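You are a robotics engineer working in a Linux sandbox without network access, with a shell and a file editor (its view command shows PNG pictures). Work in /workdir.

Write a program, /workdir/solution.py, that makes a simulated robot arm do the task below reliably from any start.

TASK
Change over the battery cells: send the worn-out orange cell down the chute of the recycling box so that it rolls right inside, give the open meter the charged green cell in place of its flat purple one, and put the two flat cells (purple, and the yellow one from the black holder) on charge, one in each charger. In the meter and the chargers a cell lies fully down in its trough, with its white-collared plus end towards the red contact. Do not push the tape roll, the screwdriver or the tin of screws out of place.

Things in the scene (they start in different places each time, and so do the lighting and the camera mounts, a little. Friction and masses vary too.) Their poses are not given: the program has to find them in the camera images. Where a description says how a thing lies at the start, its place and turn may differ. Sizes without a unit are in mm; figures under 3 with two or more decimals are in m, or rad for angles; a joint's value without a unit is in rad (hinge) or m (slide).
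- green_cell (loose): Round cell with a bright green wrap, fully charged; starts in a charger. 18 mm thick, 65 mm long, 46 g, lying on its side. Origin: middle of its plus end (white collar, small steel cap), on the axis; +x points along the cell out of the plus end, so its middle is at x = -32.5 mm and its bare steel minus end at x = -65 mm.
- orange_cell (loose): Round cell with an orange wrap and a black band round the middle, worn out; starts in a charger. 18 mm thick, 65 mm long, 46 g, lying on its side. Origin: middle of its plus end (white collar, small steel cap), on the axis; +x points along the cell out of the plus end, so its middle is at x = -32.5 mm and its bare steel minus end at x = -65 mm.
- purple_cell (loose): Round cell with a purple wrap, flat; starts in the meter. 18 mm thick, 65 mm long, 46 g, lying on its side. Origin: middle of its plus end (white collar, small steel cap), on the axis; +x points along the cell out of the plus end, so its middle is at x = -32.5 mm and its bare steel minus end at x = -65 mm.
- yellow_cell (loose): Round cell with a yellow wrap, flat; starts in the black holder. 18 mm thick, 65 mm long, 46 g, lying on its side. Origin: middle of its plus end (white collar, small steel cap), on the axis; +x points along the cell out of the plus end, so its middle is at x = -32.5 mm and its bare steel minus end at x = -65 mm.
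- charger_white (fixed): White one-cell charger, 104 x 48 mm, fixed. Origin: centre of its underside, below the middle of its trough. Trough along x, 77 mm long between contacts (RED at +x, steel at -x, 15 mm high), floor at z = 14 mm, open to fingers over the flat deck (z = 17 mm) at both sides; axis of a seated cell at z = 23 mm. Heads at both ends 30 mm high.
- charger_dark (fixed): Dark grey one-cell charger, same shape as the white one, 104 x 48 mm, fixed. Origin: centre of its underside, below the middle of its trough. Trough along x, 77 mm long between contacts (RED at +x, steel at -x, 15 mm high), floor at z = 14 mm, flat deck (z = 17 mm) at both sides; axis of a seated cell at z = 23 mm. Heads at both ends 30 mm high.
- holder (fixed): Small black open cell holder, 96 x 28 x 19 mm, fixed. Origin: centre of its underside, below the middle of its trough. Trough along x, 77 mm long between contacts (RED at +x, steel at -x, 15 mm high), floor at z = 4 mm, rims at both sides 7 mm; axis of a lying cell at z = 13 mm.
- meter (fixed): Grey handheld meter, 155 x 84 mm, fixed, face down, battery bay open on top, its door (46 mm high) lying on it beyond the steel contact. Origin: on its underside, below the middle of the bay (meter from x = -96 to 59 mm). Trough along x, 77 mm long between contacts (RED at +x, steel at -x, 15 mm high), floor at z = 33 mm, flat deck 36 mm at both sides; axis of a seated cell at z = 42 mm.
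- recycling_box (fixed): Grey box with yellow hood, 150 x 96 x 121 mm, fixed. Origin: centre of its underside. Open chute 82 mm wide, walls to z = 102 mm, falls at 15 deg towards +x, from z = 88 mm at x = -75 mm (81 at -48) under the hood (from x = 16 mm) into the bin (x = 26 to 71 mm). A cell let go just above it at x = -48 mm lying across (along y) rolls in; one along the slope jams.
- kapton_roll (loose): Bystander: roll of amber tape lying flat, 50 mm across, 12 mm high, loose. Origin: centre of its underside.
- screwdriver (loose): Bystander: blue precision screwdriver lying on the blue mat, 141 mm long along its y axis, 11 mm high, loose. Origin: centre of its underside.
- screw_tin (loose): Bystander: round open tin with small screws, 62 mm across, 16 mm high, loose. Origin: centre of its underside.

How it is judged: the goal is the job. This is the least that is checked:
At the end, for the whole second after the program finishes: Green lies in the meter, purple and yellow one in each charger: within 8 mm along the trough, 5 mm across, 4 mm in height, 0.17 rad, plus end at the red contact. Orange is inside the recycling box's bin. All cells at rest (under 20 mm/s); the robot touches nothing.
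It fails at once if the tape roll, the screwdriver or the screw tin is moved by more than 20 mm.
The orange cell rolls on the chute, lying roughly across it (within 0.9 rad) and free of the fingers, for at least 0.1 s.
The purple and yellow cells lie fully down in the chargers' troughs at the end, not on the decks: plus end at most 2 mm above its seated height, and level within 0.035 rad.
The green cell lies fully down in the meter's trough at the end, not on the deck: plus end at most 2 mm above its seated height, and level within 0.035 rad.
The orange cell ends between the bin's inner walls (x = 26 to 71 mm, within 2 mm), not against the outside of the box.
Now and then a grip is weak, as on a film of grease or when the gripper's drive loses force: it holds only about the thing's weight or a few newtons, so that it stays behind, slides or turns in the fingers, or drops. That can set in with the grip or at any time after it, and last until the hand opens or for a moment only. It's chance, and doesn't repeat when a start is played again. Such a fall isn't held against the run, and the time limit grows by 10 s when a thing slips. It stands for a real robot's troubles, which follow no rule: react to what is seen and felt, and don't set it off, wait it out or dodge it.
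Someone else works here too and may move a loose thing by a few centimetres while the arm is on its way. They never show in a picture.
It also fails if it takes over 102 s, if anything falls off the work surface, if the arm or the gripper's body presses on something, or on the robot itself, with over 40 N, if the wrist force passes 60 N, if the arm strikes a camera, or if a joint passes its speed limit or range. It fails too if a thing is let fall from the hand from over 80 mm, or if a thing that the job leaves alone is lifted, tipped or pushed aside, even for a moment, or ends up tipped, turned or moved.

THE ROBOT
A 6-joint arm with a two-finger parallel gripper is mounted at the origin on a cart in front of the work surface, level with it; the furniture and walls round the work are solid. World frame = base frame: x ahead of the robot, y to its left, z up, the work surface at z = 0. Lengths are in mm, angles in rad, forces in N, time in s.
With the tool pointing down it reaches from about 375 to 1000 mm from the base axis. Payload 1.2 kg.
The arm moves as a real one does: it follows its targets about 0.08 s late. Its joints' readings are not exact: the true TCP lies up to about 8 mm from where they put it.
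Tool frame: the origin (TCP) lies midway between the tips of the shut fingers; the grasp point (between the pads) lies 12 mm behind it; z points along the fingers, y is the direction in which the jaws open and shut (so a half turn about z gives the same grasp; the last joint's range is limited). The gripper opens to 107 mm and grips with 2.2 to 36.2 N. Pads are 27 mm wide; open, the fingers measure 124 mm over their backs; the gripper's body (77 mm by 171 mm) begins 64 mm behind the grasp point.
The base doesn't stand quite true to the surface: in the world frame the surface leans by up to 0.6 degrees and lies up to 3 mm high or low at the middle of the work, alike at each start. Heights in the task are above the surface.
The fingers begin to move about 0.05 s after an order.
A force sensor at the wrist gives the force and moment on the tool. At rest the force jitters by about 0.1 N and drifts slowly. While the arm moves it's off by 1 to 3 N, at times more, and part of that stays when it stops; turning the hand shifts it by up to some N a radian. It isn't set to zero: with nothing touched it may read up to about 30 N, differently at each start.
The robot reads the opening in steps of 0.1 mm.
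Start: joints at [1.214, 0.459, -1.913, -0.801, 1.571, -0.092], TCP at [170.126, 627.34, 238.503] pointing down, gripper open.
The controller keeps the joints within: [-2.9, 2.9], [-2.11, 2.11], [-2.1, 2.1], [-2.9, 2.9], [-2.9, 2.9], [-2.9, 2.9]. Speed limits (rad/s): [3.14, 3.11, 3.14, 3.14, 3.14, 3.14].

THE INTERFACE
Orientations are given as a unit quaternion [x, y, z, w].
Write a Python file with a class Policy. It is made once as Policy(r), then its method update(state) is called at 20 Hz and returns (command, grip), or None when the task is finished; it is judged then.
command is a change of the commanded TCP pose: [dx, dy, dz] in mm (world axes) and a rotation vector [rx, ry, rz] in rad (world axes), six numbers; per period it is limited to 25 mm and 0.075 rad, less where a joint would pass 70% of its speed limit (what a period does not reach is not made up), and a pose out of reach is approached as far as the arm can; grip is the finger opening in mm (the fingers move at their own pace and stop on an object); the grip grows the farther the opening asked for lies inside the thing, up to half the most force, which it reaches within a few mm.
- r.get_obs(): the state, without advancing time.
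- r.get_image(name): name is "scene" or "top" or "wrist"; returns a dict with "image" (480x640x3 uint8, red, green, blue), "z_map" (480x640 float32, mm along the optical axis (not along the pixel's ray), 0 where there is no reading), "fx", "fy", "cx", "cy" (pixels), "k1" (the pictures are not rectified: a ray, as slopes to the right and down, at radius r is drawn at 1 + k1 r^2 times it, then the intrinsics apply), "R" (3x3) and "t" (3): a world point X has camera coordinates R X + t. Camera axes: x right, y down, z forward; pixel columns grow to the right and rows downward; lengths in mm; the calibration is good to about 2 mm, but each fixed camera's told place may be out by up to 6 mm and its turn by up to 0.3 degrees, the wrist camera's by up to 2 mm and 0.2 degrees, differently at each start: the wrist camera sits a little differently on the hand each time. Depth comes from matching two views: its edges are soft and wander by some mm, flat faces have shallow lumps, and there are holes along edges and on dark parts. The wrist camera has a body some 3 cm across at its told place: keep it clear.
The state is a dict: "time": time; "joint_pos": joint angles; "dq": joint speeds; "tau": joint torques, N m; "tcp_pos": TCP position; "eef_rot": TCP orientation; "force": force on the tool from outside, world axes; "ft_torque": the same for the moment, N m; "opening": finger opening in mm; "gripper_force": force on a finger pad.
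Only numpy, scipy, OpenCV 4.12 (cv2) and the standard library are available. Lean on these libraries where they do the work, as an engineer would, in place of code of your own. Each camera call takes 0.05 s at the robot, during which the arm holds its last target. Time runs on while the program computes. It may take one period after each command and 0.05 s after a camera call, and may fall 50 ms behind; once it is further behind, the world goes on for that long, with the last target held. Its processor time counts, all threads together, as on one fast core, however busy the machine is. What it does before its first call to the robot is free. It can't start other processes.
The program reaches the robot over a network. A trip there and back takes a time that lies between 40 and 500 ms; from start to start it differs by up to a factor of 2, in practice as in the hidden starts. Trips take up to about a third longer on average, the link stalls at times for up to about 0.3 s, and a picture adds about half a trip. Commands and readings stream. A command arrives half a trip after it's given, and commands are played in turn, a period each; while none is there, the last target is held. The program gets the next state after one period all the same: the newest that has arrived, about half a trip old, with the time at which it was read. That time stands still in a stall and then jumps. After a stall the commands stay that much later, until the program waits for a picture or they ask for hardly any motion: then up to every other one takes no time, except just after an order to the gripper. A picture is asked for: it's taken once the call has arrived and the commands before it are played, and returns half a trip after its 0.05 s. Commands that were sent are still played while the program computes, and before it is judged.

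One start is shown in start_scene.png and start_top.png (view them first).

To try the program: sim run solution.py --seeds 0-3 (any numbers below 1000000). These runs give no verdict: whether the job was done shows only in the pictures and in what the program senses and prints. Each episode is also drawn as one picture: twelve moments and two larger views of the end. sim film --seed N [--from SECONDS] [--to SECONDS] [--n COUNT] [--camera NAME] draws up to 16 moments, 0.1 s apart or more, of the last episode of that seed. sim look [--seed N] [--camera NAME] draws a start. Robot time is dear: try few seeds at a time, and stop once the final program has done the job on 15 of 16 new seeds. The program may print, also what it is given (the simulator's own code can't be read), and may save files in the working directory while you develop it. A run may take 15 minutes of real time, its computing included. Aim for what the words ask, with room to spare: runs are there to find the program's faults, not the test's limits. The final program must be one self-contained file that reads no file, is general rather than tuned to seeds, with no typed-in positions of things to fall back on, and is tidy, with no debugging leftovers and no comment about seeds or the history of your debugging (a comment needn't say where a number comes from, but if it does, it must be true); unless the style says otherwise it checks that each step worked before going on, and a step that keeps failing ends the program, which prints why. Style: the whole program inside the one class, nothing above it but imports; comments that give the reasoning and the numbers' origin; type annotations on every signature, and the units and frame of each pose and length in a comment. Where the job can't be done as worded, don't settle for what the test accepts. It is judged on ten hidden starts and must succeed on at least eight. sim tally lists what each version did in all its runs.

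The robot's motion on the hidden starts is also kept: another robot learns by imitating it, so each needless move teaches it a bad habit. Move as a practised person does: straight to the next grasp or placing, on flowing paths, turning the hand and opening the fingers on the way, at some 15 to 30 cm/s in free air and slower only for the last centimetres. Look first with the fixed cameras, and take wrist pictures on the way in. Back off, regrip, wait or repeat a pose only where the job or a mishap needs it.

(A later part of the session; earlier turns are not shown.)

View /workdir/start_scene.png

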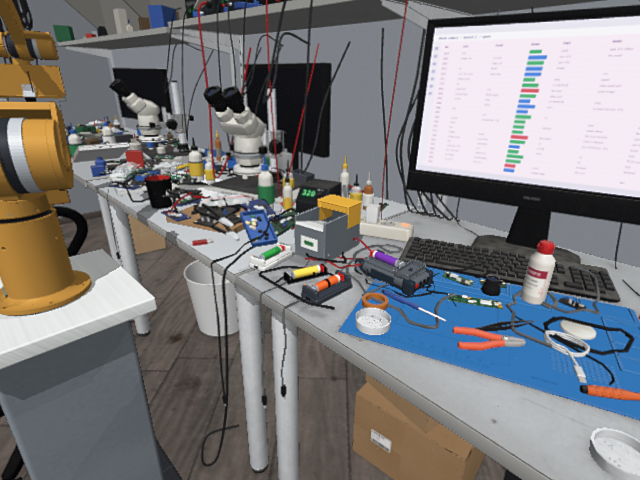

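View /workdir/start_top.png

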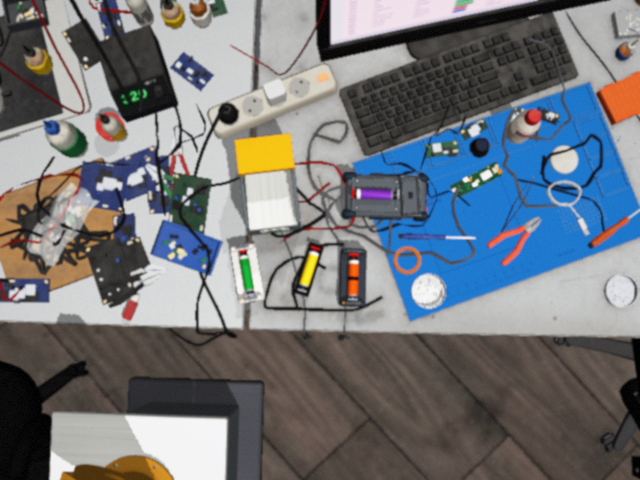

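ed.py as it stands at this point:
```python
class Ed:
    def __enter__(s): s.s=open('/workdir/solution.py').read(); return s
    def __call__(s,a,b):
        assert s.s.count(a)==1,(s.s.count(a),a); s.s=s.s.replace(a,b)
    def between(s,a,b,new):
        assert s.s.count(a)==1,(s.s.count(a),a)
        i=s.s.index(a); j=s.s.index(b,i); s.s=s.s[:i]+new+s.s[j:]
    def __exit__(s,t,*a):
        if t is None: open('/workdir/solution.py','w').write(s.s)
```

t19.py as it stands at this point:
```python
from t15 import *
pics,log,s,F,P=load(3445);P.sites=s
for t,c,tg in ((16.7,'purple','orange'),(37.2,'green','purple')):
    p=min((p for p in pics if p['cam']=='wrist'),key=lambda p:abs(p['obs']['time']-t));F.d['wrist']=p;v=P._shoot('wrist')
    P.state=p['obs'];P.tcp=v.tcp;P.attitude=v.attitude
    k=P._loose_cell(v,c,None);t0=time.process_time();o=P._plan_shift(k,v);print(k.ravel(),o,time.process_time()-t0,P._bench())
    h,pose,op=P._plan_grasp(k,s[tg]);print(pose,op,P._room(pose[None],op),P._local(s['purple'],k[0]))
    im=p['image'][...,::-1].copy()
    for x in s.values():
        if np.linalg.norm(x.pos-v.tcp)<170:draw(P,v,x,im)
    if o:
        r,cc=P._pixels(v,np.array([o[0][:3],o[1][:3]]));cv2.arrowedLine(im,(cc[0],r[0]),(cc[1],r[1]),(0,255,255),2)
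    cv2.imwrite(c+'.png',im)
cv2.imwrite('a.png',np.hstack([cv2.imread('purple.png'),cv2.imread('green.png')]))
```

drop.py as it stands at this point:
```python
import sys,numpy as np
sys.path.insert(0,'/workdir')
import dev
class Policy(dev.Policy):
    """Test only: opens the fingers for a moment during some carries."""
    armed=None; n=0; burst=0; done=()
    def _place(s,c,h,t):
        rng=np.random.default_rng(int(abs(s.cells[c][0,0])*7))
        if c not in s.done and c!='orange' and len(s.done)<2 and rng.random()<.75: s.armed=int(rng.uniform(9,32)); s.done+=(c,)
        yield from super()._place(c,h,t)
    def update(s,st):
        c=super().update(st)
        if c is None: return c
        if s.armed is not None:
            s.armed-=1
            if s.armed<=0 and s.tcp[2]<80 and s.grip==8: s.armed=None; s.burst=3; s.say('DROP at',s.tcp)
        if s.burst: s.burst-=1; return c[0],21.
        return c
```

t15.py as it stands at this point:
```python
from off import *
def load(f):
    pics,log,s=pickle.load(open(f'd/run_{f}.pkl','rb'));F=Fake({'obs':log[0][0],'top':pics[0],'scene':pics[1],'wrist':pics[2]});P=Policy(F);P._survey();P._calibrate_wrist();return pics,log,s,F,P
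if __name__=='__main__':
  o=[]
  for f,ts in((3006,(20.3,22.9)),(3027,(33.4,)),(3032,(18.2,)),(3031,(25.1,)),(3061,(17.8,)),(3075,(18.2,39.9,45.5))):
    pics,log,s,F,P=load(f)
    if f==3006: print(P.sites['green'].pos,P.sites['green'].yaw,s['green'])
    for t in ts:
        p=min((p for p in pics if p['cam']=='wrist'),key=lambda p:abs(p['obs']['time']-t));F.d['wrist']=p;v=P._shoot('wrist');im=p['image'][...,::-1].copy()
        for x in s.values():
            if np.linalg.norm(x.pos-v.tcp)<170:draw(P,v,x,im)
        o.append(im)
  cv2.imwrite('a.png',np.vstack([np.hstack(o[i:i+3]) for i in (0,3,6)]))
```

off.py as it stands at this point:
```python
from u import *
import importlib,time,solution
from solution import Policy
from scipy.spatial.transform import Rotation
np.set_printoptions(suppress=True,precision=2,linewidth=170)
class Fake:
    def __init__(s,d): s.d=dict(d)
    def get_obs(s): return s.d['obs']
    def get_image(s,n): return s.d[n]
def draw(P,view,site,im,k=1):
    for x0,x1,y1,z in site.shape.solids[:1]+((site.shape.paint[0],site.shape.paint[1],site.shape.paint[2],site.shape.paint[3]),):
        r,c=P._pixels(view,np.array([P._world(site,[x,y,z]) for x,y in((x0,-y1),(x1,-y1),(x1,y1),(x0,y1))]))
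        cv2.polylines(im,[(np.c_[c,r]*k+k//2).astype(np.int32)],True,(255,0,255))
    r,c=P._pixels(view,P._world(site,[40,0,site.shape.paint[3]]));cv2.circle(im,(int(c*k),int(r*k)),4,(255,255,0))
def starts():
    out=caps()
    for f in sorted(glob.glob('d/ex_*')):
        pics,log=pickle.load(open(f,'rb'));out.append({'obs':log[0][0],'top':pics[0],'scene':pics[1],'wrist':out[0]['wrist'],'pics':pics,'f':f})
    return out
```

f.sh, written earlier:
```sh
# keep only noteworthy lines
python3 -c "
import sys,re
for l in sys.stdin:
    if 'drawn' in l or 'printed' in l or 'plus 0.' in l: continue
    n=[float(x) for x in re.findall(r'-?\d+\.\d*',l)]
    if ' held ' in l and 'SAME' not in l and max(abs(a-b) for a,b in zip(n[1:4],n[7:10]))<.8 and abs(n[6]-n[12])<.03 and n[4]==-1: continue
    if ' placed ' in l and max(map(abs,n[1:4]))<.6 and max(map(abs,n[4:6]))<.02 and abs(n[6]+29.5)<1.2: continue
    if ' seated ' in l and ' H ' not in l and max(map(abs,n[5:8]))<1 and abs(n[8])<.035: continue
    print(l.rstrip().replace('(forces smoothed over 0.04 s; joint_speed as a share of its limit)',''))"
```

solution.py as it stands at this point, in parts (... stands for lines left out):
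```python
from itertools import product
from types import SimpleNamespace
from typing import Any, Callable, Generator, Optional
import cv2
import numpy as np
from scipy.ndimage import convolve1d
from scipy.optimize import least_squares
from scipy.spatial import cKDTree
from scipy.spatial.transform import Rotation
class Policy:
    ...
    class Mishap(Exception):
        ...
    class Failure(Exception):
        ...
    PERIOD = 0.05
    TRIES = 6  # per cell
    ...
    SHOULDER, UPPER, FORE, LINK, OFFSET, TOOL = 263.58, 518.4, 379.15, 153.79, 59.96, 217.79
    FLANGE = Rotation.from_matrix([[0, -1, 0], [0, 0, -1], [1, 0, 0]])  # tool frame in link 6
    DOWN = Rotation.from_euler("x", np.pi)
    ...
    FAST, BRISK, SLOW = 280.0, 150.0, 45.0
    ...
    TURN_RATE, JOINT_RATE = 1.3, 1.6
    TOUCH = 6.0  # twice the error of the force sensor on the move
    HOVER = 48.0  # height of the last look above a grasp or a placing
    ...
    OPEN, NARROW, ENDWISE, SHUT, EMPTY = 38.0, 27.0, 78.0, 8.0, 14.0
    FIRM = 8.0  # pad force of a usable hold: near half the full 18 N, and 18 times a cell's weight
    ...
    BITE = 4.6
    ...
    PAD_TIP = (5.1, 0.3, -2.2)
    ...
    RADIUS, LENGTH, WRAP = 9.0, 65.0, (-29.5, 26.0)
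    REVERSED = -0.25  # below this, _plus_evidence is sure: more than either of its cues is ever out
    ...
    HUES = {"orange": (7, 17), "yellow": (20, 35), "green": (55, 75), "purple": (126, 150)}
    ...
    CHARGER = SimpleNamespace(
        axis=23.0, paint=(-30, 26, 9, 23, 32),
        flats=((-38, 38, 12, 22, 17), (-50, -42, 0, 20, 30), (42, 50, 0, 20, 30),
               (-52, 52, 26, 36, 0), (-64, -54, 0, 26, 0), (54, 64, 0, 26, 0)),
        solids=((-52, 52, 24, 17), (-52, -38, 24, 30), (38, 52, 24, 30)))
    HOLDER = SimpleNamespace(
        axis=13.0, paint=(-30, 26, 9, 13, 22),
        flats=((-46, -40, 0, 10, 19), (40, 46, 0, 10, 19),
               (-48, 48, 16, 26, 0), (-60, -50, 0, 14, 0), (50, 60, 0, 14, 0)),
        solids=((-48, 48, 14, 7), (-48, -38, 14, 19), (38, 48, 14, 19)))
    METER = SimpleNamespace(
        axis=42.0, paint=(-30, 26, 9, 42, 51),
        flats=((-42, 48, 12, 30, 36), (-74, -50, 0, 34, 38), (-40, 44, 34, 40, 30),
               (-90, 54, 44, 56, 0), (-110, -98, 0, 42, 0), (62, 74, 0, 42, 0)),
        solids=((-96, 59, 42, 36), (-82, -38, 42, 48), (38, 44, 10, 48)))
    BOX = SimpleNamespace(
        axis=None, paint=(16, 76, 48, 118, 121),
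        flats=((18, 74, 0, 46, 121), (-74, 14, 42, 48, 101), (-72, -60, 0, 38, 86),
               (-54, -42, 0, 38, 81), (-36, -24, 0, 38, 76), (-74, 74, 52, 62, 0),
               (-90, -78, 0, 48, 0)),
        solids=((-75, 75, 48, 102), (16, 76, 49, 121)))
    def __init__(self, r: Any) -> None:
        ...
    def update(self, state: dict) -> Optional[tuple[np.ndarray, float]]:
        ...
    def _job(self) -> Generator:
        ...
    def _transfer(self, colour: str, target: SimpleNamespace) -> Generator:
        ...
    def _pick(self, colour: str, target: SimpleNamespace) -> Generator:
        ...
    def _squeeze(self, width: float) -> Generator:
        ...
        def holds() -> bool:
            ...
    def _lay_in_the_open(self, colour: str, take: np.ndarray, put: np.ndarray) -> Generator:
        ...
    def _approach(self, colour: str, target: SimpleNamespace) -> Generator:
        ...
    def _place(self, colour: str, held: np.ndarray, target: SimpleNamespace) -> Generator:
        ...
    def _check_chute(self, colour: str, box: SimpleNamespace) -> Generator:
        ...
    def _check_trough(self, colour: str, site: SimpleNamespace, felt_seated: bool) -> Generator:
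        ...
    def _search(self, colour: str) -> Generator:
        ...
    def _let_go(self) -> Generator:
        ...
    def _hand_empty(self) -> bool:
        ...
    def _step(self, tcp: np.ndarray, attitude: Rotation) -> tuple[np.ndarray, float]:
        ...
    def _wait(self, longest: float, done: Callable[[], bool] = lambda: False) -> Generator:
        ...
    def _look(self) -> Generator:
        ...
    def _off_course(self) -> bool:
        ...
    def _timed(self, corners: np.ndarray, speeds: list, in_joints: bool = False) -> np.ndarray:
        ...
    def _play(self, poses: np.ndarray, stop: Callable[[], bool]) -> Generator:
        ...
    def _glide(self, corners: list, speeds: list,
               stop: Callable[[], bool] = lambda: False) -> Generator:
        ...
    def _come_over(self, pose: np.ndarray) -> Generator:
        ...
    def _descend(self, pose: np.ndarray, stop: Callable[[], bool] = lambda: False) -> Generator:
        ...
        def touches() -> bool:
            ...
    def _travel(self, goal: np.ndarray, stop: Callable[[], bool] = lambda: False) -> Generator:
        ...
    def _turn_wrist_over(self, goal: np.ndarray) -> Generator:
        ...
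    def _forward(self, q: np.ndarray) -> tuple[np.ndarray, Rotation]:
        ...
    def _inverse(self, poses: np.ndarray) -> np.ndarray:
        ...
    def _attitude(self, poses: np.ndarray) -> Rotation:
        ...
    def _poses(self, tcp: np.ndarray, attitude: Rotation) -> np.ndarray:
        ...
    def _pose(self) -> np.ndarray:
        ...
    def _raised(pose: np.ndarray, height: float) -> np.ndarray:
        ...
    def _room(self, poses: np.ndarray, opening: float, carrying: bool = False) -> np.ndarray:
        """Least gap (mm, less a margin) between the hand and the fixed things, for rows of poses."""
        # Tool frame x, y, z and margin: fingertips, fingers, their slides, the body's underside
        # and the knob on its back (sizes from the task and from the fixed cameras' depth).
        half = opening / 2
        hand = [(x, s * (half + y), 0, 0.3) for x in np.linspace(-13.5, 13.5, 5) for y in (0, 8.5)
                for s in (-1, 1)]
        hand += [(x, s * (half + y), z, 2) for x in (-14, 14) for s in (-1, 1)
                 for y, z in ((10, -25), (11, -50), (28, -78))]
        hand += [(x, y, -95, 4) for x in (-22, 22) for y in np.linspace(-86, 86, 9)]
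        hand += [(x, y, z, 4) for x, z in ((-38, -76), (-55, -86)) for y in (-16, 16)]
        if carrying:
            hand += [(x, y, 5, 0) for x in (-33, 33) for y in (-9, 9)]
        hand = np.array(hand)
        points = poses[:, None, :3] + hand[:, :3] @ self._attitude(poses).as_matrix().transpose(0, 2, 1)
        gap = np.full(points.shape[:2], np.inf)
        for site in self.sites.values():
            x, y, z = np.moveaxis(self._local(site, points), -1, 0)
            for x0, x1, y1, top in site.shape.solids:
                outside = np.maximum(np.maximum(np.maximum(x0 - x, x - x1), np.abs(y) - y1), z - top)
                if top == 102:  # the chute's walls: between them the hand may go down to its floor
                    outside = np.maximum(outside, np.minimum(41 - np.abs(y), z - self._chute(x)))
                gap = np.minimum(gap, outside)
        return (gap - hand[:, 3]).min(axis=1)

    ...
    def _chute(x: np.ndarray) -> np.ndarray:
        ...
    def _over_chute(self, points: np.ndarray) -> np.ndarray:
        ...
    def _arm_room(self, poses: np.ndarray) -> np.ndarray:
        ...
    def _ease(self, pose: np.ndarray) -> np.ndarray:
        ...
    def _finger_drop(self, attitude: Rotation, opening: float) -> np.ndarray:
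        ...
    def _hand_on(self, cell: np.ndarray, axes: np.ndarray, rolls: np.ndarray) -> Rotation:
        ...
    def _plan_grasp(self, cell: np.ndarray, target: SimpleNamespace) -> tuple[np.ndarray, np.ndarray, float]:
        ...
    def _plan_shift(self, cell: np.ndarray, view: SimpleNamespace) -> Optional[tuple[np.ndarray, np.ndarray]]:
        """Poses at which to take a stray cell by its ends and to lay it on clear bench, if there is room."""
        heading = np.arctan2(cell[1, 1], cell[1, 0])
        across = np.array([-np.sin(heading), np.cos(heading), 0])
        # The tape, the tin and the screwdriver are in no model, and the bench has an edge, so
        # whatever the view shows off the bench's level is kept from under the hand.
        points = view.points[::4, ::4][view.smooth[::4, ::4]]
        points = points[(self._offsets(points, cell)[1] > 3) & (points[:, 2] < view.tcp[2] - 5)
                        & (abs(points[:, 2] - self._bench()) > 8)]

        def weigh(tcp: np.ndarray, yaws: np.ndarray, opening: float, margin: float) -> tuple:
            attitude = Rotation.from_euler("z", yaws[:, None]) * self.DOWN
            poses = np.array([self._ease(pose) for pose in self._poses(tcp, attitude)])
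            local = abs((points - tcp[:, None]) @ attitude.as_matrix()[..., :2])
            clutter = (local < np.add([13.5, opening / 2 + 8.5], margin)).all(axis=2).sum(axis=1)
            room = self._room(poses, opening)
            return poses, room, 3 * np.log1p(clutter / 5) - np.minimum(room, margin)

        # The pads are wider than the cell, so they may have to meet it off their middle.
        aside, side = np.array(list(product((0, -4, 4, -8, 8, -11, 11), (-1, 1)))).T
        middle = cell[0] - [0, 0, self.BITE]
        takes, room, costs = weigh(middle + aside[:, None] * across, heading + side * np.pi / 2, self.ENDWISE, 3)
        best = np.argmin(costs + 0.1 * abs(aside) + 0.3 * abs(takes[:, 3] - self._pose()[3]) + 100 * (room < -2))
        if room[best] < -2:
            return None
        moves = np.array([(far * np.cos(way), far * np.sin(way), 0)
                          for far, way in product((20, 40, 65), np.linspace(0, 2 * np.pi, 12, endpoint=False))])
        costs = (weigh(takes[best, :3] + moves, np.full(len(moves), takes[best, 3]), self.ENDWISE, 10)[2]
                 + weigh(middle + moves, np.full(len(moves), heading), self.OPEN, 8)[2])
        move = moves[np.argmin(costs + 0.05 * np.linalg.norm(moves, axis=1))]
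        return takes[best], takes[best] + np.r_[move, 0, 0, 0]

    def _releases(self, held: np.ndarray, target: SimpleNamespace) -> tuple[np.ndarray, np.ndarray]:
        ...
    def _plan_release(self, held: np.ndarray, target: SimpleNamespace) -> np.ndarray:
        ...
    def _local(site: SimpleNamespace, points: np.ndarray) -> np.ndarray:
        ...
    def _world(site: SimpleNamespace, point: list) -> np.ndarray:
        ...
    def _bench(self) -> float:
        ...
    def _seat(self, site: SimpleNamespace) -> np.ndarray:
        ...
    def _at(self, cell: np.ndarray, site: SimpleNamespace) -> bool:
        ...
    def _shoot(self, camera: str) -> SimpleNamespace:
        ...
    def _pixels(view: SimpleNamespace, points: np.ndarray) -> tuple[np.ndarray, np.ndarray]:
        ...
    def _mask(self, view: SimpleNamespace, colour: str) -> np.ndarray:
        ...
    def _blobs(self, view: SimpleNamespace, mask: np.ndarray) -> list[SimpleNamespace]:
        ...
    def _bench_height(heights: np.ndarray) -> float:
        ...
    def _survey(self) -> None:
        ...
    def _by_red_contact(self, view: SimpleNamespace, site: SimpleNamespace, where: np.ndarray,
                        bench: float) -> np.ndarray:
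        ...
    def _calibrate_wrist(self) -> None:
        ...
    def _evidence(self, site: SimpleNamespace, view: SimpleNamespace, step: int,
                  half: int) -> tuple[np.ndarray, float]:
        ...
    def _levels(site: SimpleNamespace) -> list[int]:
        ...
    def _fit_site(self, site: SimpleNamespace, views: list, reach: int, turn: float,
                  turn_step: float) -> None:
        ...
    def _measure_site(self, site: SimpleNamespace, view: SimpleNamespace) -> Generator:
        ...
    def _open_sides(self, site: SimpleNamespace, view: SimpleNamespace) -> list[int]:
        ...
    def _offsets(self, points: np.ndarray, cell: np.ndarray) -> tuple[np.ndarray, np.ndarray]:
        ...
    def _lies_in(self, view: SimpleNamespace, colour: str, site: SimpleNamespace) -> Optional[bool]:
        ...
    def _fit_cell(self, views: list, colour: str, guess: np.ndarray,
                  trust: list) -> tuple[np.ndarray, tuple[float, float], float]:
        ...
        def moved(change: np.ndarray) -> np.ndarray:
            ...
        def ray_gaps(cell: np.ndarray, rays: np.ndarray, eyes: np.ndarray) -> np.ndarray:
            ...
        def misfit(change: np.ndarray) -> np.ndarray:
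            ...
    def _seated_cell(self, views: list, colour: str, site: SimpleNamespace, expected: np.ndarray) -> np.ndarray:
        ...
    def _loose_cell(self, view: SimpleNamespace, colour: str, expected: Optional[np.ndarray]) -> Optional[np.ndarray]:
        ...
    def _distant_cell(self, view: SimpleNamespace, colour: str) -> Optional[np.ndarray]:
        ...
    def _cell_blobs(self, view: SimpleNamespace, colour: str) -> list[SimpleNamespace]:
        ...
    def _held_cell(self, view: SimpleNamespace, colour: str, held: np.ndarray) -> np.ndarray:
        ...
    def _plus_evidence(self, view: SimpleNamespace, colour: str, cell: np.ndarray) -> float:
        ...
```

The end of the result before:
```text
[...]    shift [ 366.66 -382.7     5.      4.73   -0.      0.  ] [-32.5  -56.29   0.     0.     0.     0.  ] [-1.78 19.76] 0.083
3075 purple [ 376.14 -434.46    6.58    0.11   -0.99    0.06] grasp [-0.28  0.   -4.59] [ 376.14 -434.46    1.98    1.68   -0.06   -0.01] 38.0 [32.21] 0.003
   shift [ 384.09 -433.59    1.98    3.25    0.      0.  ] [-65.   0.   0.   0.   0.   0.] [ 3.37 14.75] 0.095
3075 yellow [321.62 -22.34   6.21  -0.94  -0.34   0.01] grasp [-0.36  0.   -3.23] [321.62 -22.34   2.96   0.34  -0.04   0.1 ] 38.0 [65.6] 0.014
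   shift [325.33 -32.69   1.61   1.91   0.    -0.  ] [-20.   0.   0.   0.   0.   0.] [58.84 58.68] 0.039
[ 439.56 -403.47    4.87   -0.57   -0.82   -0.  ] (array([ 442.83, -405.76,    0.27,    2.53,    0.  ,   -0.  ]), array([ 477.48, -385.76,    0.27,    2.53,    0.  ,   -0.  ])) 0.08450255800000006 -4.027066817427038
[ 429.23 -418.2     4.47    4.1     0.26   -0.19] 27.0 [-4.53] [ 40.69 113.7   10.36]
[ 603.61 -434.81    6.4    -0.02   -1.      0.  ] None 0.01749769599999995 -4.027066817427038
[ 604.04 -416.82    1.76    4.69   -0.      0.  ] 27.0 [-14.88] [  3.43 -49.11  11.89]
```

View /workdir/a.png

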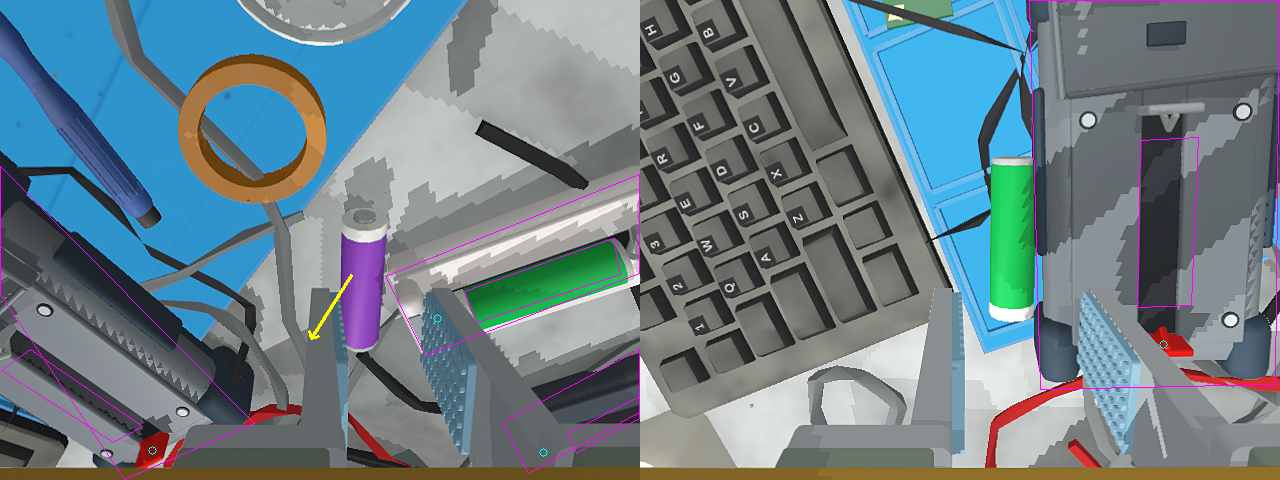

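```bash
cd /workdir && python3 - <<'E'
from ed import Ed
with Ed() as rep:
    rep("3 * np.log1p(clutter / 5) - np.minimum(room, margin)","3 * np.log1p(clutter / 5) - np.minimum(room, margin) - 10 * np.minimum(room, 0)")
    rep(" + 100 * (room < -2))",")")
E
cat >> t19.py <<'E'
for a in (0,4,8,11,14):
  for yaw in (np.pi,2*np.pi-.4,.02):
    pose=np.r_[k[0]+[a,0,-4.6],yaw,0,0];e=P._ease(pose);print(a,yaw,P._room(pose[None],78),P._arm_room(pose[None]),e[4:],P._room(e[None],78),P._arm_room(e[None]))
E
python3 t19.py | tail -15
```

```text
0 3.141592653589793 [-9.03] [-49.19] [-0.05 -0.06] [-8.44] [14.83]
0 5.883185307179586 [-25.49] [-49.19] [-0.16 -0.23] [-25.41] [3.41]
0 0.02 [-9.33] [-49.19] [-0.05 -0.06] [-8.07] [14.83]
4 3.141592653589793 [-6.65] [-70.] [-0.07 -0.1 ] [-7.27] [27.41]
4 5.883185307179586 [-21.49] [-70.] [-0.16 -0.23] [-21.41] [2.71]
4 0.02 [-5.68] [-70.] [-0.07 -0.1 ] [-7.57] [27.41]
8 3.141592653589793 [-2.66] [-70.] [-0.07 -0.1 ] [-5.13] [21.02]
8 5.883185307179586 [-17.5] [-70.] [-0.16 -0.23] [-17.41] [2.01]
8 0.02 [-1.68] [-70.] [-0.07 -0.1 ] [-4.16] [21.02]
11 3.141592653589793 [0.34] [-70.] [-0.07 -0.1 ] [-2.13] [15.91]
11 5.883185307179586 [-14.5] [-70.] [-0.16 -0.23] [-14.41] [1.49]
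11 0.02 [1.31] [-70.] [-0.07 -0.1 ] [-1.17] [15.91]
14 3.141592653589793 [3.34] [-70.] [-0.07 -0.1 ] [0.86] [10.47]
14 5.883185307179586 [-11.5] [-70.] [-0.16 -0.23] [-11.4] [0.97]
14 0.02 [4.31] [-70.] [-0.07 -0.1 ] [1.83] [10.47]
```

```bash
cd /workdir && sed -i 's/if room\[best\] < -2:/if room[best] < -3.0:/' solution.py && rm -f d/run_2[3-8]*.pkl && sim run drop.py --seeds 123,126,127,128 > o1.txt; bash f.sh < o1.txt
```

```text
seed 123: ran (52.72 s, 0.56 s of it while the program computed)
  peaks : {'wrist_N': 15.79, 'joint_speed': 0.51}
    14.7 DROP at [ 523.25 -407.69   77.66]
    15.2 s, purple cell: it slipped out of the fingers; trying again.
    15.7 loose purple [ 452.34 -423.87    4.61   -0.99   -0.15    0.01]
    16.8 loose purple [ 452.99 -424.48    4.57   -0.99   -0.14    0.01]
    22.0 held [ 0.03  0.   -4.6   1.    0.    0.  ] -> [-0.29 -0.01 -4.41  1.    0.    0.  ]
    28.0 held [ 0.   0.  -4.6  1.   0.   0. ] -> [-0.12 -0.11 -4.41  1.    0.    0.01]
    28.0 plus -0.02
    28.0 DROP at [ 554.66 -440.25   80.  ]
    28.4 down [ 554.76 -440.07   32.81    1.61    0.01    0.  ] left 17.4 dF [-0.21 -0.54 -0.16] room [1.74] [12.68]
    29.8 loose green [ 615.76 -428.42    6.3    -0.3     0.95    0.01]
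    29.8 s, green cell: it is not down in the trough; trying again.
    30.8 loose green [ 615.74 -428.23    6.68   -0.29    0.96   -0.  ]
    30.8 shift (array([ 626.26, -424.99,    2.08,    3.44,   -0.09,   -0.13]), array([ 658.76, -481.28,    2.08,    3.44,   -0.09,   -0.13]))
    33.9 down [ 626.26 -424.99    2.08    3.44   -0.09   -0.13] left 2.4 dF [-0.29  0.55  1.53] room [5.58] [27.3]
    35.9 down [ 658.76 -481.28    2.08    3.44   -0.09   -0.13] left 5.8 dF [-1.03  1.45  5.71] room [32.52] [-70.]
    38.6 off [-25.4   18.42  -2.53]
    39.0 off [-25.27  18.24  -1.92]
    39.0 loose green [ 623.78 -466.38    5.96   -0.3     0.95    0.  ]
    39.9 loose green [ 624.04 -466.68    6.03   -0.3     0.95    0.  ]
    41.0 down [ 629.42 -483.85    6.71    5.01   -0.29   -0.14] left 0.0 dF [-0.13 -0.19  0.63] room [-0.06] [16.08]
    43.1 held [-17.31   0.    -5.    -0.95  -0.    -0.31] -> [-17.6   -0.26  -5.21  -0.95  -0.    -0.33]
    44.2 down [ 555.08 -458.58   38.04    4.75   -0.33   -0.01] left 0.0 dF [-0.43 -0.2   0.69] room [2.72] [82.98]
    All four cells are in place after 51.4 s.
    pid 3632 mount [0.04 0.98 0.84] top [-7.63 -7.44 -6.04]
seed 126: ran (35.08 s, 0.26 s of it while the program computed)
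  peaks : {'wrist_N': 1.36, 'joint_speed': 0.43}
    22.3 DROP at [ 546.15 -432.15   77.7 ]
    22.6 down [ 545.89 -432.39   33.09    4.62    0.01   -0.  ] left 14.8 dF [-1.06 -0.08  0.26] room [1.89] [24.38]
    23.0 placed green [ 0.    0.07 -0.05] yaw 0.002 pitch 0.005 [-35.    19.79]
    27.1 DROP at [ 408.35 -317.36   70.13]
    27.6 s, yellow cell: it slipped out of the fingers; trying again.
    28.1 plus -0.33
    28.1 loose yellow [ 437.94 -372.68    4.72    0.99   -0.11   -0.01]
    29.1 plus -0.42
    29.1 loose yellow [ 438.71 -373.      4.84    0.99   -0.12   -0.01]
    31.5 held [10.03  0.   -4.6  -1.    0.    0.  ] -> [ 9.5  -0.04 -2.1  -1.   -0.   -0.08]
    32.6 down [ 430.49 -280.35   16.81    3.37   -0.02    0.08] left 0.0 dF [ 0.71 -0.64 -0.12] room [2.3] [116.94]
    All four cells are in place after 33.7 s.
    pid 3631 mount [ 0.22  1.4  -0.  ] top [-6.23 -0.24  1.04]
seed 127: ran (67.76 s, 0.88 s of it while the program computed)
  peaks : {'wrist_N': 30.29, 'joint_speed': 0.44}
    16.2 held [ 0.   0.  -4.6 -1.   0.   0. ] -> [ 0.04 -0.13 -1.3  -1.   -0.   -0.01]
    20.5 DROP at [ 406.63 -310.     72.75]
    21.1 s, green cell: it slipped out of the fingers; trying again.
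    21.6 plus -0.38
    21.6 loose green [ 419.16 -333.68    5.23    0.99    0.15   -0.  ]
    22.9 plus -0.39
    22.9 loose green [ 418.72 -334.01    5.37    0.99    0.13   -0.01]
    22.9 shift (array([ 418.19, -330.04,    0.77,    4.84,   -0.  ,    0.  ]), array([ 483.19, -330.04,    0.77,    4.84,   -0.  ,    0.  ]))
    25.7 down [ 418.19 -330.04    0.77    4.84   -0.      0.  ] left 0.0 dF [ 0.16  0.26 -0.07] room [-0.64] [73.19]
    27.4 down [ 483.19 -330.04    0.77    4.84   -0.      0.  ] left 18.2 dF [-2.42 -0.13  1.67] room [0.99] [89.]
    30.3 plus -0.37
    30.3 loose green [ 483.62 -334.12    4.77    0.99    0.13   -0.01]
    31.4 down [ 483.62 -334.12    0.17    3.27   -0.      0.01] left 4.9 dF [ 0.06 -0.12  1.45] room [-0.02] [98.58]
    31.4 s, green cell: the fingers met something on the way down; trying again.
    31.9 plus -0.35
    31.9 loose green [ 483.72 -334.04    4.81    0.99    0.13   -0.01]
    31.9 shift (array([ 484.77, -341.97,    0.21,    1.7 ,    0.  ,   -0.  ]), array([ 524.77, -341.97,    0.21,    1.7 ,    0.  ,   -0.  ]))
    39.0 plus -0.38
    39.0 loose green [ 523.58 -334.07    4.45    0.99    0.13   -0.01]
    40.2 down [ 523.58 -334.07   -0.15    3.27   -0.      0.01] left 7.6 dF [0.72 0.3  0.07] room [1.26] [80.57]
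    40.2 s, green cell: the fingers met something on the way down; trying again.
    40.7 plus -0.35
    40.7 loose green [ 523.6  -334.07    4.5     0.99    0.13   -0.01]
    40.7 shift (array([ 524.64, -342.01,   -0.1 ,    1.7 ,    0.  ,   -0.  ]), array([ 504.64, -342.01,   -0.1 ,    1.7 ,    0.  ,   -0.  ]))
    47.9 plus -0.34
    47.9 loose green [ 503.44 -334.04    4.64    0.99    0.13   -0.01]
    49.0 down [ 503.44 -334.04    0.04    3.27   -0.      0.01] left 7.5 dF [ 0.31 -0.88  0.74] room [2.05] [89.49]
    49.0 s, green cell: the fingers met something on the way down; trying again.
    49.5 plus -0.37
    49.5 loose green [ 503.43 -334.03    4.67    0.99    0.13   -0.01]
    49.5 shift (array([ 503.95, -337.99,    0.07,    1.7 ,    0.  ,   -0.  ]), array([ 523.95, -337.99,    0.07,    1.7 ,    0.  ,   -0.  ]))
    56.4 plus -0.37
    56.4 loose green [ 523.28 -334.04    4.54    0.99    0.13   -0.01]
    57.6 down [ 523.28 -334.04   -0.06    3.27   -0.      0.01] left 7.5 dF [-3.23 -1.91 26.31] room [1.34] [80.66]
    57.6 s, green cell: the fingers met something on the way down; trying again.
    58.1 plus -0.37
    58.1 loose green [ 523.29 -333.99    4.54    0.99    0.13   -0.01]
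    58.1 shift (array([ 523.8 , -337.96,   -0.06,    1.7 ,    0.  ,   -0.  ]), array([ 503.8 , -337.96,   -0.06,    1.7 ,    0.  ,   -0.  ]))
    65.3 plus -0.36
    65.3 loose green [ 503.07 -333.99    4.75    0.99    0.13   -0.01]
    66.4 down [ 503.07 -333.99    0.15    3.28   -0.      0.01] left 7.4 dF [ 0.35 -0.03  0.03] room [1.94] [90.09]
    66.4 s, green cell: the fingers met something on the way down; trying again.
    Stopped at 66.4 s: the green cell was not in place after 6 tries.
    pid 3635 mount [ 0.62  1.41 -0.97] top [ -6.11  -5.9  -12.8 ]
seed 128: ran (47.37 s, 0.33 s of it while the program computed)
  peaks : {'wrist_N': 2.54, 'joint_speed': 0.45}
    15.0 DROP at [ 430.08 -323.62   79.63]
    15.6 s, purple cell: it slipped out of the fingers; trying again.
    16.1 plus -0.50
    16.1 loose purple [ 422.58 -334.23    5.12    0.99    0.15   -0.01]
    17.0 plus -0.50
    17.0 loose purple [ 423.37 -334.24    5.04    0.99    0.15   -0.  ]
    31.2 DROP at [ 399.53 -327.31   76.25]
    31.8 s, yellow cell: it slipped out of the fingers; trying again.
    32.2 loose yellow [ 393.62 -337.34    5.27   -1.      0.08    0.01]
    33.0 plus -0.32
    33.0 loose yellow [ 403.14 -338.39    5.21    1.     -0.09   -0.01]
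    33.4 plus -0.37
    33.4 loose yellow [ 403.27 -338.31    5.2     1.     -0.09   -0.01]
    33.4 shift (array([ 403.27, -338.31,    0.6 ,    4.62,    0.  ,    0.  ]), array([ 443.27, -338.31,    0.6 ,    4.62,    0.  ,    0.  ]))
    40.7 plus -0.41
    40.7 loose yellow [ 443.02 -338.02    4.97    1.     -0.08   -0.01]
    41.8 down [ 443.02 -338.02    0.37    3.06    0.      0.01] left -0.0 dF [ 0.5   0.5  -0.17] room [-0.21] [113.08]
    All four cells are in place after 46.0 s.
    pid 3634 mount [-1.35 -0.35  0.08] top [-2.9  -3.16 -5.03]
4 run
```

```bash
cd /workdir && sim film --seed 127 --from 56.9 --to 57.6 --n 4 --camera wrist; cat > t20.py <<'E'
from t15 import *
pics,log,s,F,P=load(3635);P.sites=s
for n,x in s.items():print(n,x.pos,x.yaw,x.measured)
for t0 in (27.4,31.4,40.2,49.0,57.6):
    st=max((l[0] for l in log if t0-1<l[0]['time']<t0+.3),key=lambda st:st['force'][2])
    b=[l[0] for l in log if l[0]['time']<t0-.9][-1]
    f=st['force']-b['force'];m=st['ft_torque']-b['ft_torque'];R=Rotation.from_quat(st['eef_rot'])
    print(t0,st['tcp_pos'],'local box',P._local(s['box'],st['tcp_pos']),'open',st['opening'],'F tool',R.inv().apply(f),'lever tool',R.inv().apply(np.cross(f,m)/(f@f)*1000),'yaw',P._poses(st['tcp_pos'][None],Rotation.concatenate([R]))[0,3]-s['box'].yaw)
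E
python3 t20.py
```

```bash
cd /workdir && cp $(ls -t pics/part_*127.png | head -1) a.png; ls -t pics/film*127.png
```

View /workdir/a.png

```text
picture: /workdir/pics/part_2_127.png
box [ 553.1  -230.39   -4.38] 0.11058176181823935 True
orange [ 378.29 -373.2    -3.32] 0.14343707260634062 True
green [ 383.56 -291.92   -3.33] 0.18917918633058525 True
purple [ 556.24 -435.13   -4.99] 1.4894887943266903 True
yellow [ 386.14 -197.71   -2.3 ] -0.2314290145225622 False
27.4 [ 479.81 -329.16   17.15] local box [-83.74 -90.09  21.53] open 64.77100000000002 F tool [ -1.09  12.37 -29.19] lever tool [-47.26  35.94  16.99] yaw 4.733966277269608
31.4 [ 483.21 -333.59    4.39] local box [-80.85 -94.86   8.76] open 26.999000000000002 F tool [  1.56  -0.63 -17.98] lever tool [ 4.79 45.18 -1.16] yaw 3.1618257726113264
40.2 [ 523.21 -333.34    6.79] local box [-41.06 -99.03  11.17] open 38.038000000000004 F tool [  0.88  -1.1  -23.36] lever tool [19.94 45.4  -1.38] yaw 3.162902210884131
49.0 [ 503.   -333.44    6.98] local box [-61.17 -96.89  11.35] open 38.038000000000004 F tool [  2.06  -2.42 -24.77] lever tool [19.59 39.29 -2.2 ] yaw 3.164166085222095
57.6 [ 522.85 -333.51    6.81] local box [-41.44 -99.16  11.19] open 38.038000000000004 F tool [  3.87  -1.35 -26.46] lever tool [25.02 45.59  1.33] yaw 3.161673561712731
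```

```text
pics/film_60_127.png
```

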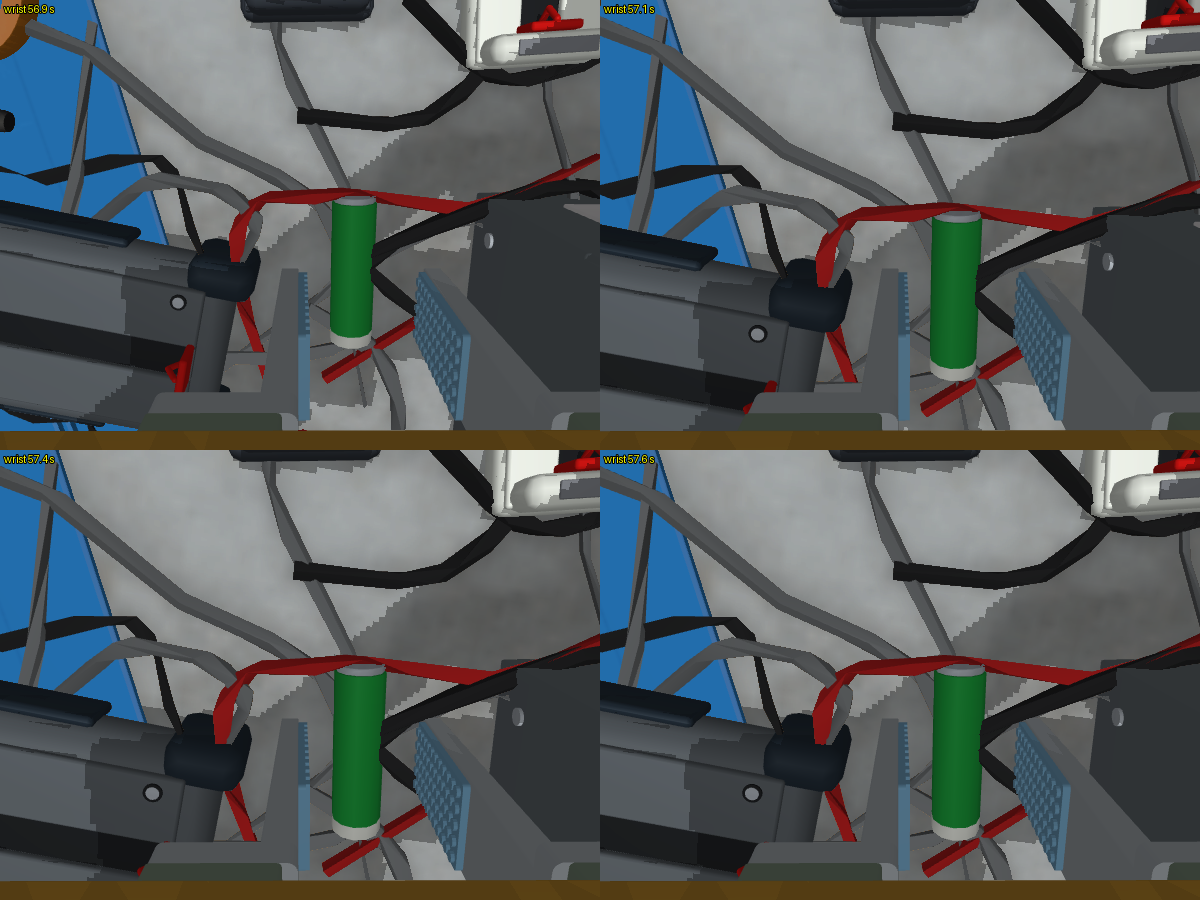

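```bash
cd /workdir && python3 - <<'E'
from ed import Ed
with Ed() as rep:
    rep('''                if top == 102:  # the chute's walls: between them the hand may go down to its floor
                    outside = np.maximum(outside, np.minimum(41 - np.abs(y), z - self._chute(x)))
''','''                if top == 102:  # the chute's walls: between them the fingers may go down to its floor
                    inside = np.minimum(41 - np.abs(y), z - self._chute(x))
                    outside = np.where(hand[:, 2] > -30, np.maximum(outside, inside), outside)
''')
    rep("hand += [(x, y, -95, 4) for x","hand += [(x, y, -93, 4) for x")
    rep('''        costs = (weigh(takes[best, :3] + moves, np.full(len(moves), takes[best, 3]), self.ENDWISE, 10)[2]
                 + weigh(middle + moves, np.full(len(moves), heading), self.OPEN, 8)[2])
        move = moves[np.argmin(costs + 0.05 * np.linalg.norm(moves, axis=1))]
        return takes[best], takes[best] + np.r_[move, 0, 0, 0]
''','''        puts = takes[best] + np.hstack([moves, 0 * moves])
        costs = (weigh(puts[:, :3], puts[:, 3], self.ENDWISE, 10)[2] - np.minimum(self._arm_room(puts), 0)
                 + weigh(middle + moves, np.full(len(moves), heading), self.OPEN, 8)[2])
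        return takes[best], puts[np.argmin(costs + 0.05 * np.linalg.norm(moves, axis=1))]
''')
E
cat > t21.py <<'E'
from t15 import *
pics,log,s,F,P=load(3635);P.sites=s
for t,c,tg in ((22.9,'green','purple'),(31.9,'green','purple'),(58.1,'green','purple')):
    p=min((p for p in pics if p['cam']=='wrist'),key=lambda p:abs(p['obs']['time']-t));F.d['wrist']=p;v=P._shoot('wrist')
    P.state=p['obs'];P.tcp=v.tcp;P.attitude=v.attitude
    k=P._loose_cell(v,c,None);o=P._plan_shift(k,v);print(k.ravel(),o,o and P._room(np.array(o),78))
    h,pose,op=P._plan_grasp(k,s[tg]);print('  ',pose,op,P._room(pose[None],op))
E
python3 t21.py
cat > t22.py <<'E'
from off import *
for d in starts():
    P=Policy(Fake(d));P._survey()
    o=[]
    for c,t in (("orange", "box"), ("purple", "orange"), ("green", "purple"),("yellow", "green")):
        h,p,op=P._plan_grasp(P.cells[c],P.sites[t]);r=P._plan_release(h,P.sites[t])
        o.append(f'{c[0]} sh{h[0,0]:.0f} ax{h[1,0]:.0f}/{h[1,2]:.2f} op{op:.0f} r{P._room(p[None],op)[0]:.1f}/{P._room(r[None],27)[0]:.1f}')
    print(' | '.join(o))
E
python3 t22.py
```

```text
[ 418.72 -334.01    5.37    0.99    0.13   -0.01] (array([ 418.19, -330.04,    0.77,    4.84,   -0.  ,    0.  ]), array([ 458.19, -330.04,    0.77,    4.84,   -0.  ,    0.  ])) [-0.35 -6.07]
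   [ 436.56 -331.63    1.96    3.27   -0.01    0.11] 27.0 [-2.35]
[ 483.72 -334.04    4.81    0.99    0.13   -0.01] (array([ 484.77, -341.97,    0.21,    1.7 ,    0.  ,   -0.  ]), array([ 452.27, -398.26,    0.21,    1.7 ,    0.  ,   -0.  ])) [ 6.68 -2.99]
   [ 483.69 -333.8     2.43    3.27    0.1     0.02] 27.0 [-0.4]
[ 523.29 -333.99    4.54    0.99    0.13   -0.01] (array([ 523.8 , -337.96,   -0.06,    1.7 ,    0.  ,   -0.  ]), array([ 563.8 , -337.96,   -0.06,    1.7 ,    0.  ,   -0.  ])) [27.12 12.54]
   [ 523.26 -333.76    2.16    3.27    0.1     0.02] 27.0 [-0.69]
o sh0 ax-1/0.00 op38 r1.1/3.0 | p sh0 ax-1/0.00 op38 r1.1/1.7 | g sh0 ax-1/0.00 op38 r1.1/1.7 | y sh0 ax-1/0.00 op38 r4.7/1.7
o sh0 ax-1/0.00 op38 r1.1/3.0 | p sh0 ax-1/0.00 op38 r1.1/1.7 | g sh0 ax-1/0.00 op38 r1.1/1.7 | y sh0 ax-1/0.00 op38 r4.7/1.7
o sh0 ax-1/0.00 op38 r1.1/3.0 | p sh0 ax-1/0.00 op38 r1.1/1.7 | g sh0 ax-1/0.00 op38 r1.1/1.7 | y sh0 ax-1/0.00 op38 r4.7/1.7
o sh0 ax-1/0.00 op38 r1.1/3.0 | p sh0 ax-1/0.00 op38 r1.1/1.7 | g sh0 ax-1/0.00 op38 r1.1/1.7 | y sh0 ax-1/0.00 op38 r4.7/1.7
o sh0 ax-1/0.00 op38 r1.1/3.0 | p sh0 ax-1/0.00 op38 r1.1/1.7 | g sh0 ax-1/0.00 op38 r1.1/1.7 | y sh0 ax-1/0.00 op38 r4.7/1.7
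o sh0 ax-1/0.00 op38 r1.1/3.0 | p sh0 ax-1/0.00 op38 r1.1/1.7 | g sh0 ax-1/0.00 op38 r1.1/1.7 | y sh0 ax-1/0.00 op38 r4.7/1.7
o sh0 ax-1/0.00 op38 r1.1/3.0 | p sh0 ax-1/0.00 op38 r1.1/1.7 | g sh0 ax-1/0.00 op38 r1.1/1.7 | y sh0 ax-1/0.00 op38 r4.7/1.7
o sh0 ax-1/0.00 op38 r1.1/3.0 | p sh0 ax-1/0.00 op38 r1.1/1.7 | g sh0 ax-1/0.00 op38 r1.1/1.7 | y sh0 ax-1/0.00 op38 r4.7/1.7
o sh0 ax-1/0.00 op38 r1.1/3.0 | p sh0 ax-1/0.00 op38 r1.1/1.7 | g sh0 ax-1/0.00 op38 r1.1/1.7 | y sh0 ax-1/0.00 op38 r4.7/1.7
o sh0 ax-1/0.00 op38 r1.1/3.0 | p sh0 ax-1/0.00 op38 r1.1/1.7 | g sh0 ax-1/0.00 op38 r1.1/1.7 | y sh0 ax-1/0.00 op38 r4.7/1.7
o sh0 ax-1/0.00 op38 r1.1/3.0 | p sh0 ax-1/0.00 op38 r1.1/1.7 | g sh0 ax-1/0.00 op38 r1.1/1.7 | y sh0 ax-1/0.00 op38 r4.7/1.7
o sh0 ax-1/0.00 op38 r1.1/3.0 | p sh0 ax-1/0.00 op38 r1.1/1.7 | g sh0 ax-1/0.00 op38 r1.1/1.7 | y sh0 ax-1/0.00 op38 r4.7/1.7
o sh0 ax-1/0.00 op38 r1.1/3.0 | p sh0 ax-1/0.00 op38 r1.1/1.7 | g sh0 ax-1/0.00 op38 r1.1/1.7 | y sh0 ax-1/0.00 op38 r4.7/1.7
o sh0 ax-1/0.00 op38 r1.1/3.0 | p sh0 ax-1/0.00 op38 r1.1/1.7 | g sh0 ax-1/0.00 op38 r1.1/1.7 | y sh0 ax-1/0.00 op38 r4.7/1.7
o sh0 ax-1/0.00 op38 r1.1/3.0 | p sh0 ax-1/0.00 op38 r1.1/1.7 | g sh0 ax-1/0.00 op38 r1.1/1.7 | y sh0 ax-1/0.00 op38 r4.7/1.7
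o sh0 ax-1/0.00 op38 r1.1/3.0 | p sh0 ax-1/0.00 op38 r1.1/1.7 | g sh0 ax-1/0.00 op38 r1.1/1.7 | y sh0 ax-1/0.00 op38 r4.7/1.7
o sh0 ax-1/0.00 op38 r1.1/3.0 | p sh0 ax-1/0.00 op38 r1.1/1.7 | g sh0 ax-1/0.00 op38 r1.1/1.7 | y sh0 ax-1/0.00 op38 r4.7/1.7
o sh0 ax-1/0.00 op38 r1.1/3.0 | p sh0 ax-1/0.00 op38 r1.1/1.7 | g sh0 ax-1/0.00 op38 r1.1/1.7 | y sh0 ax-1/0.00 op38 r4.7/1.7
```

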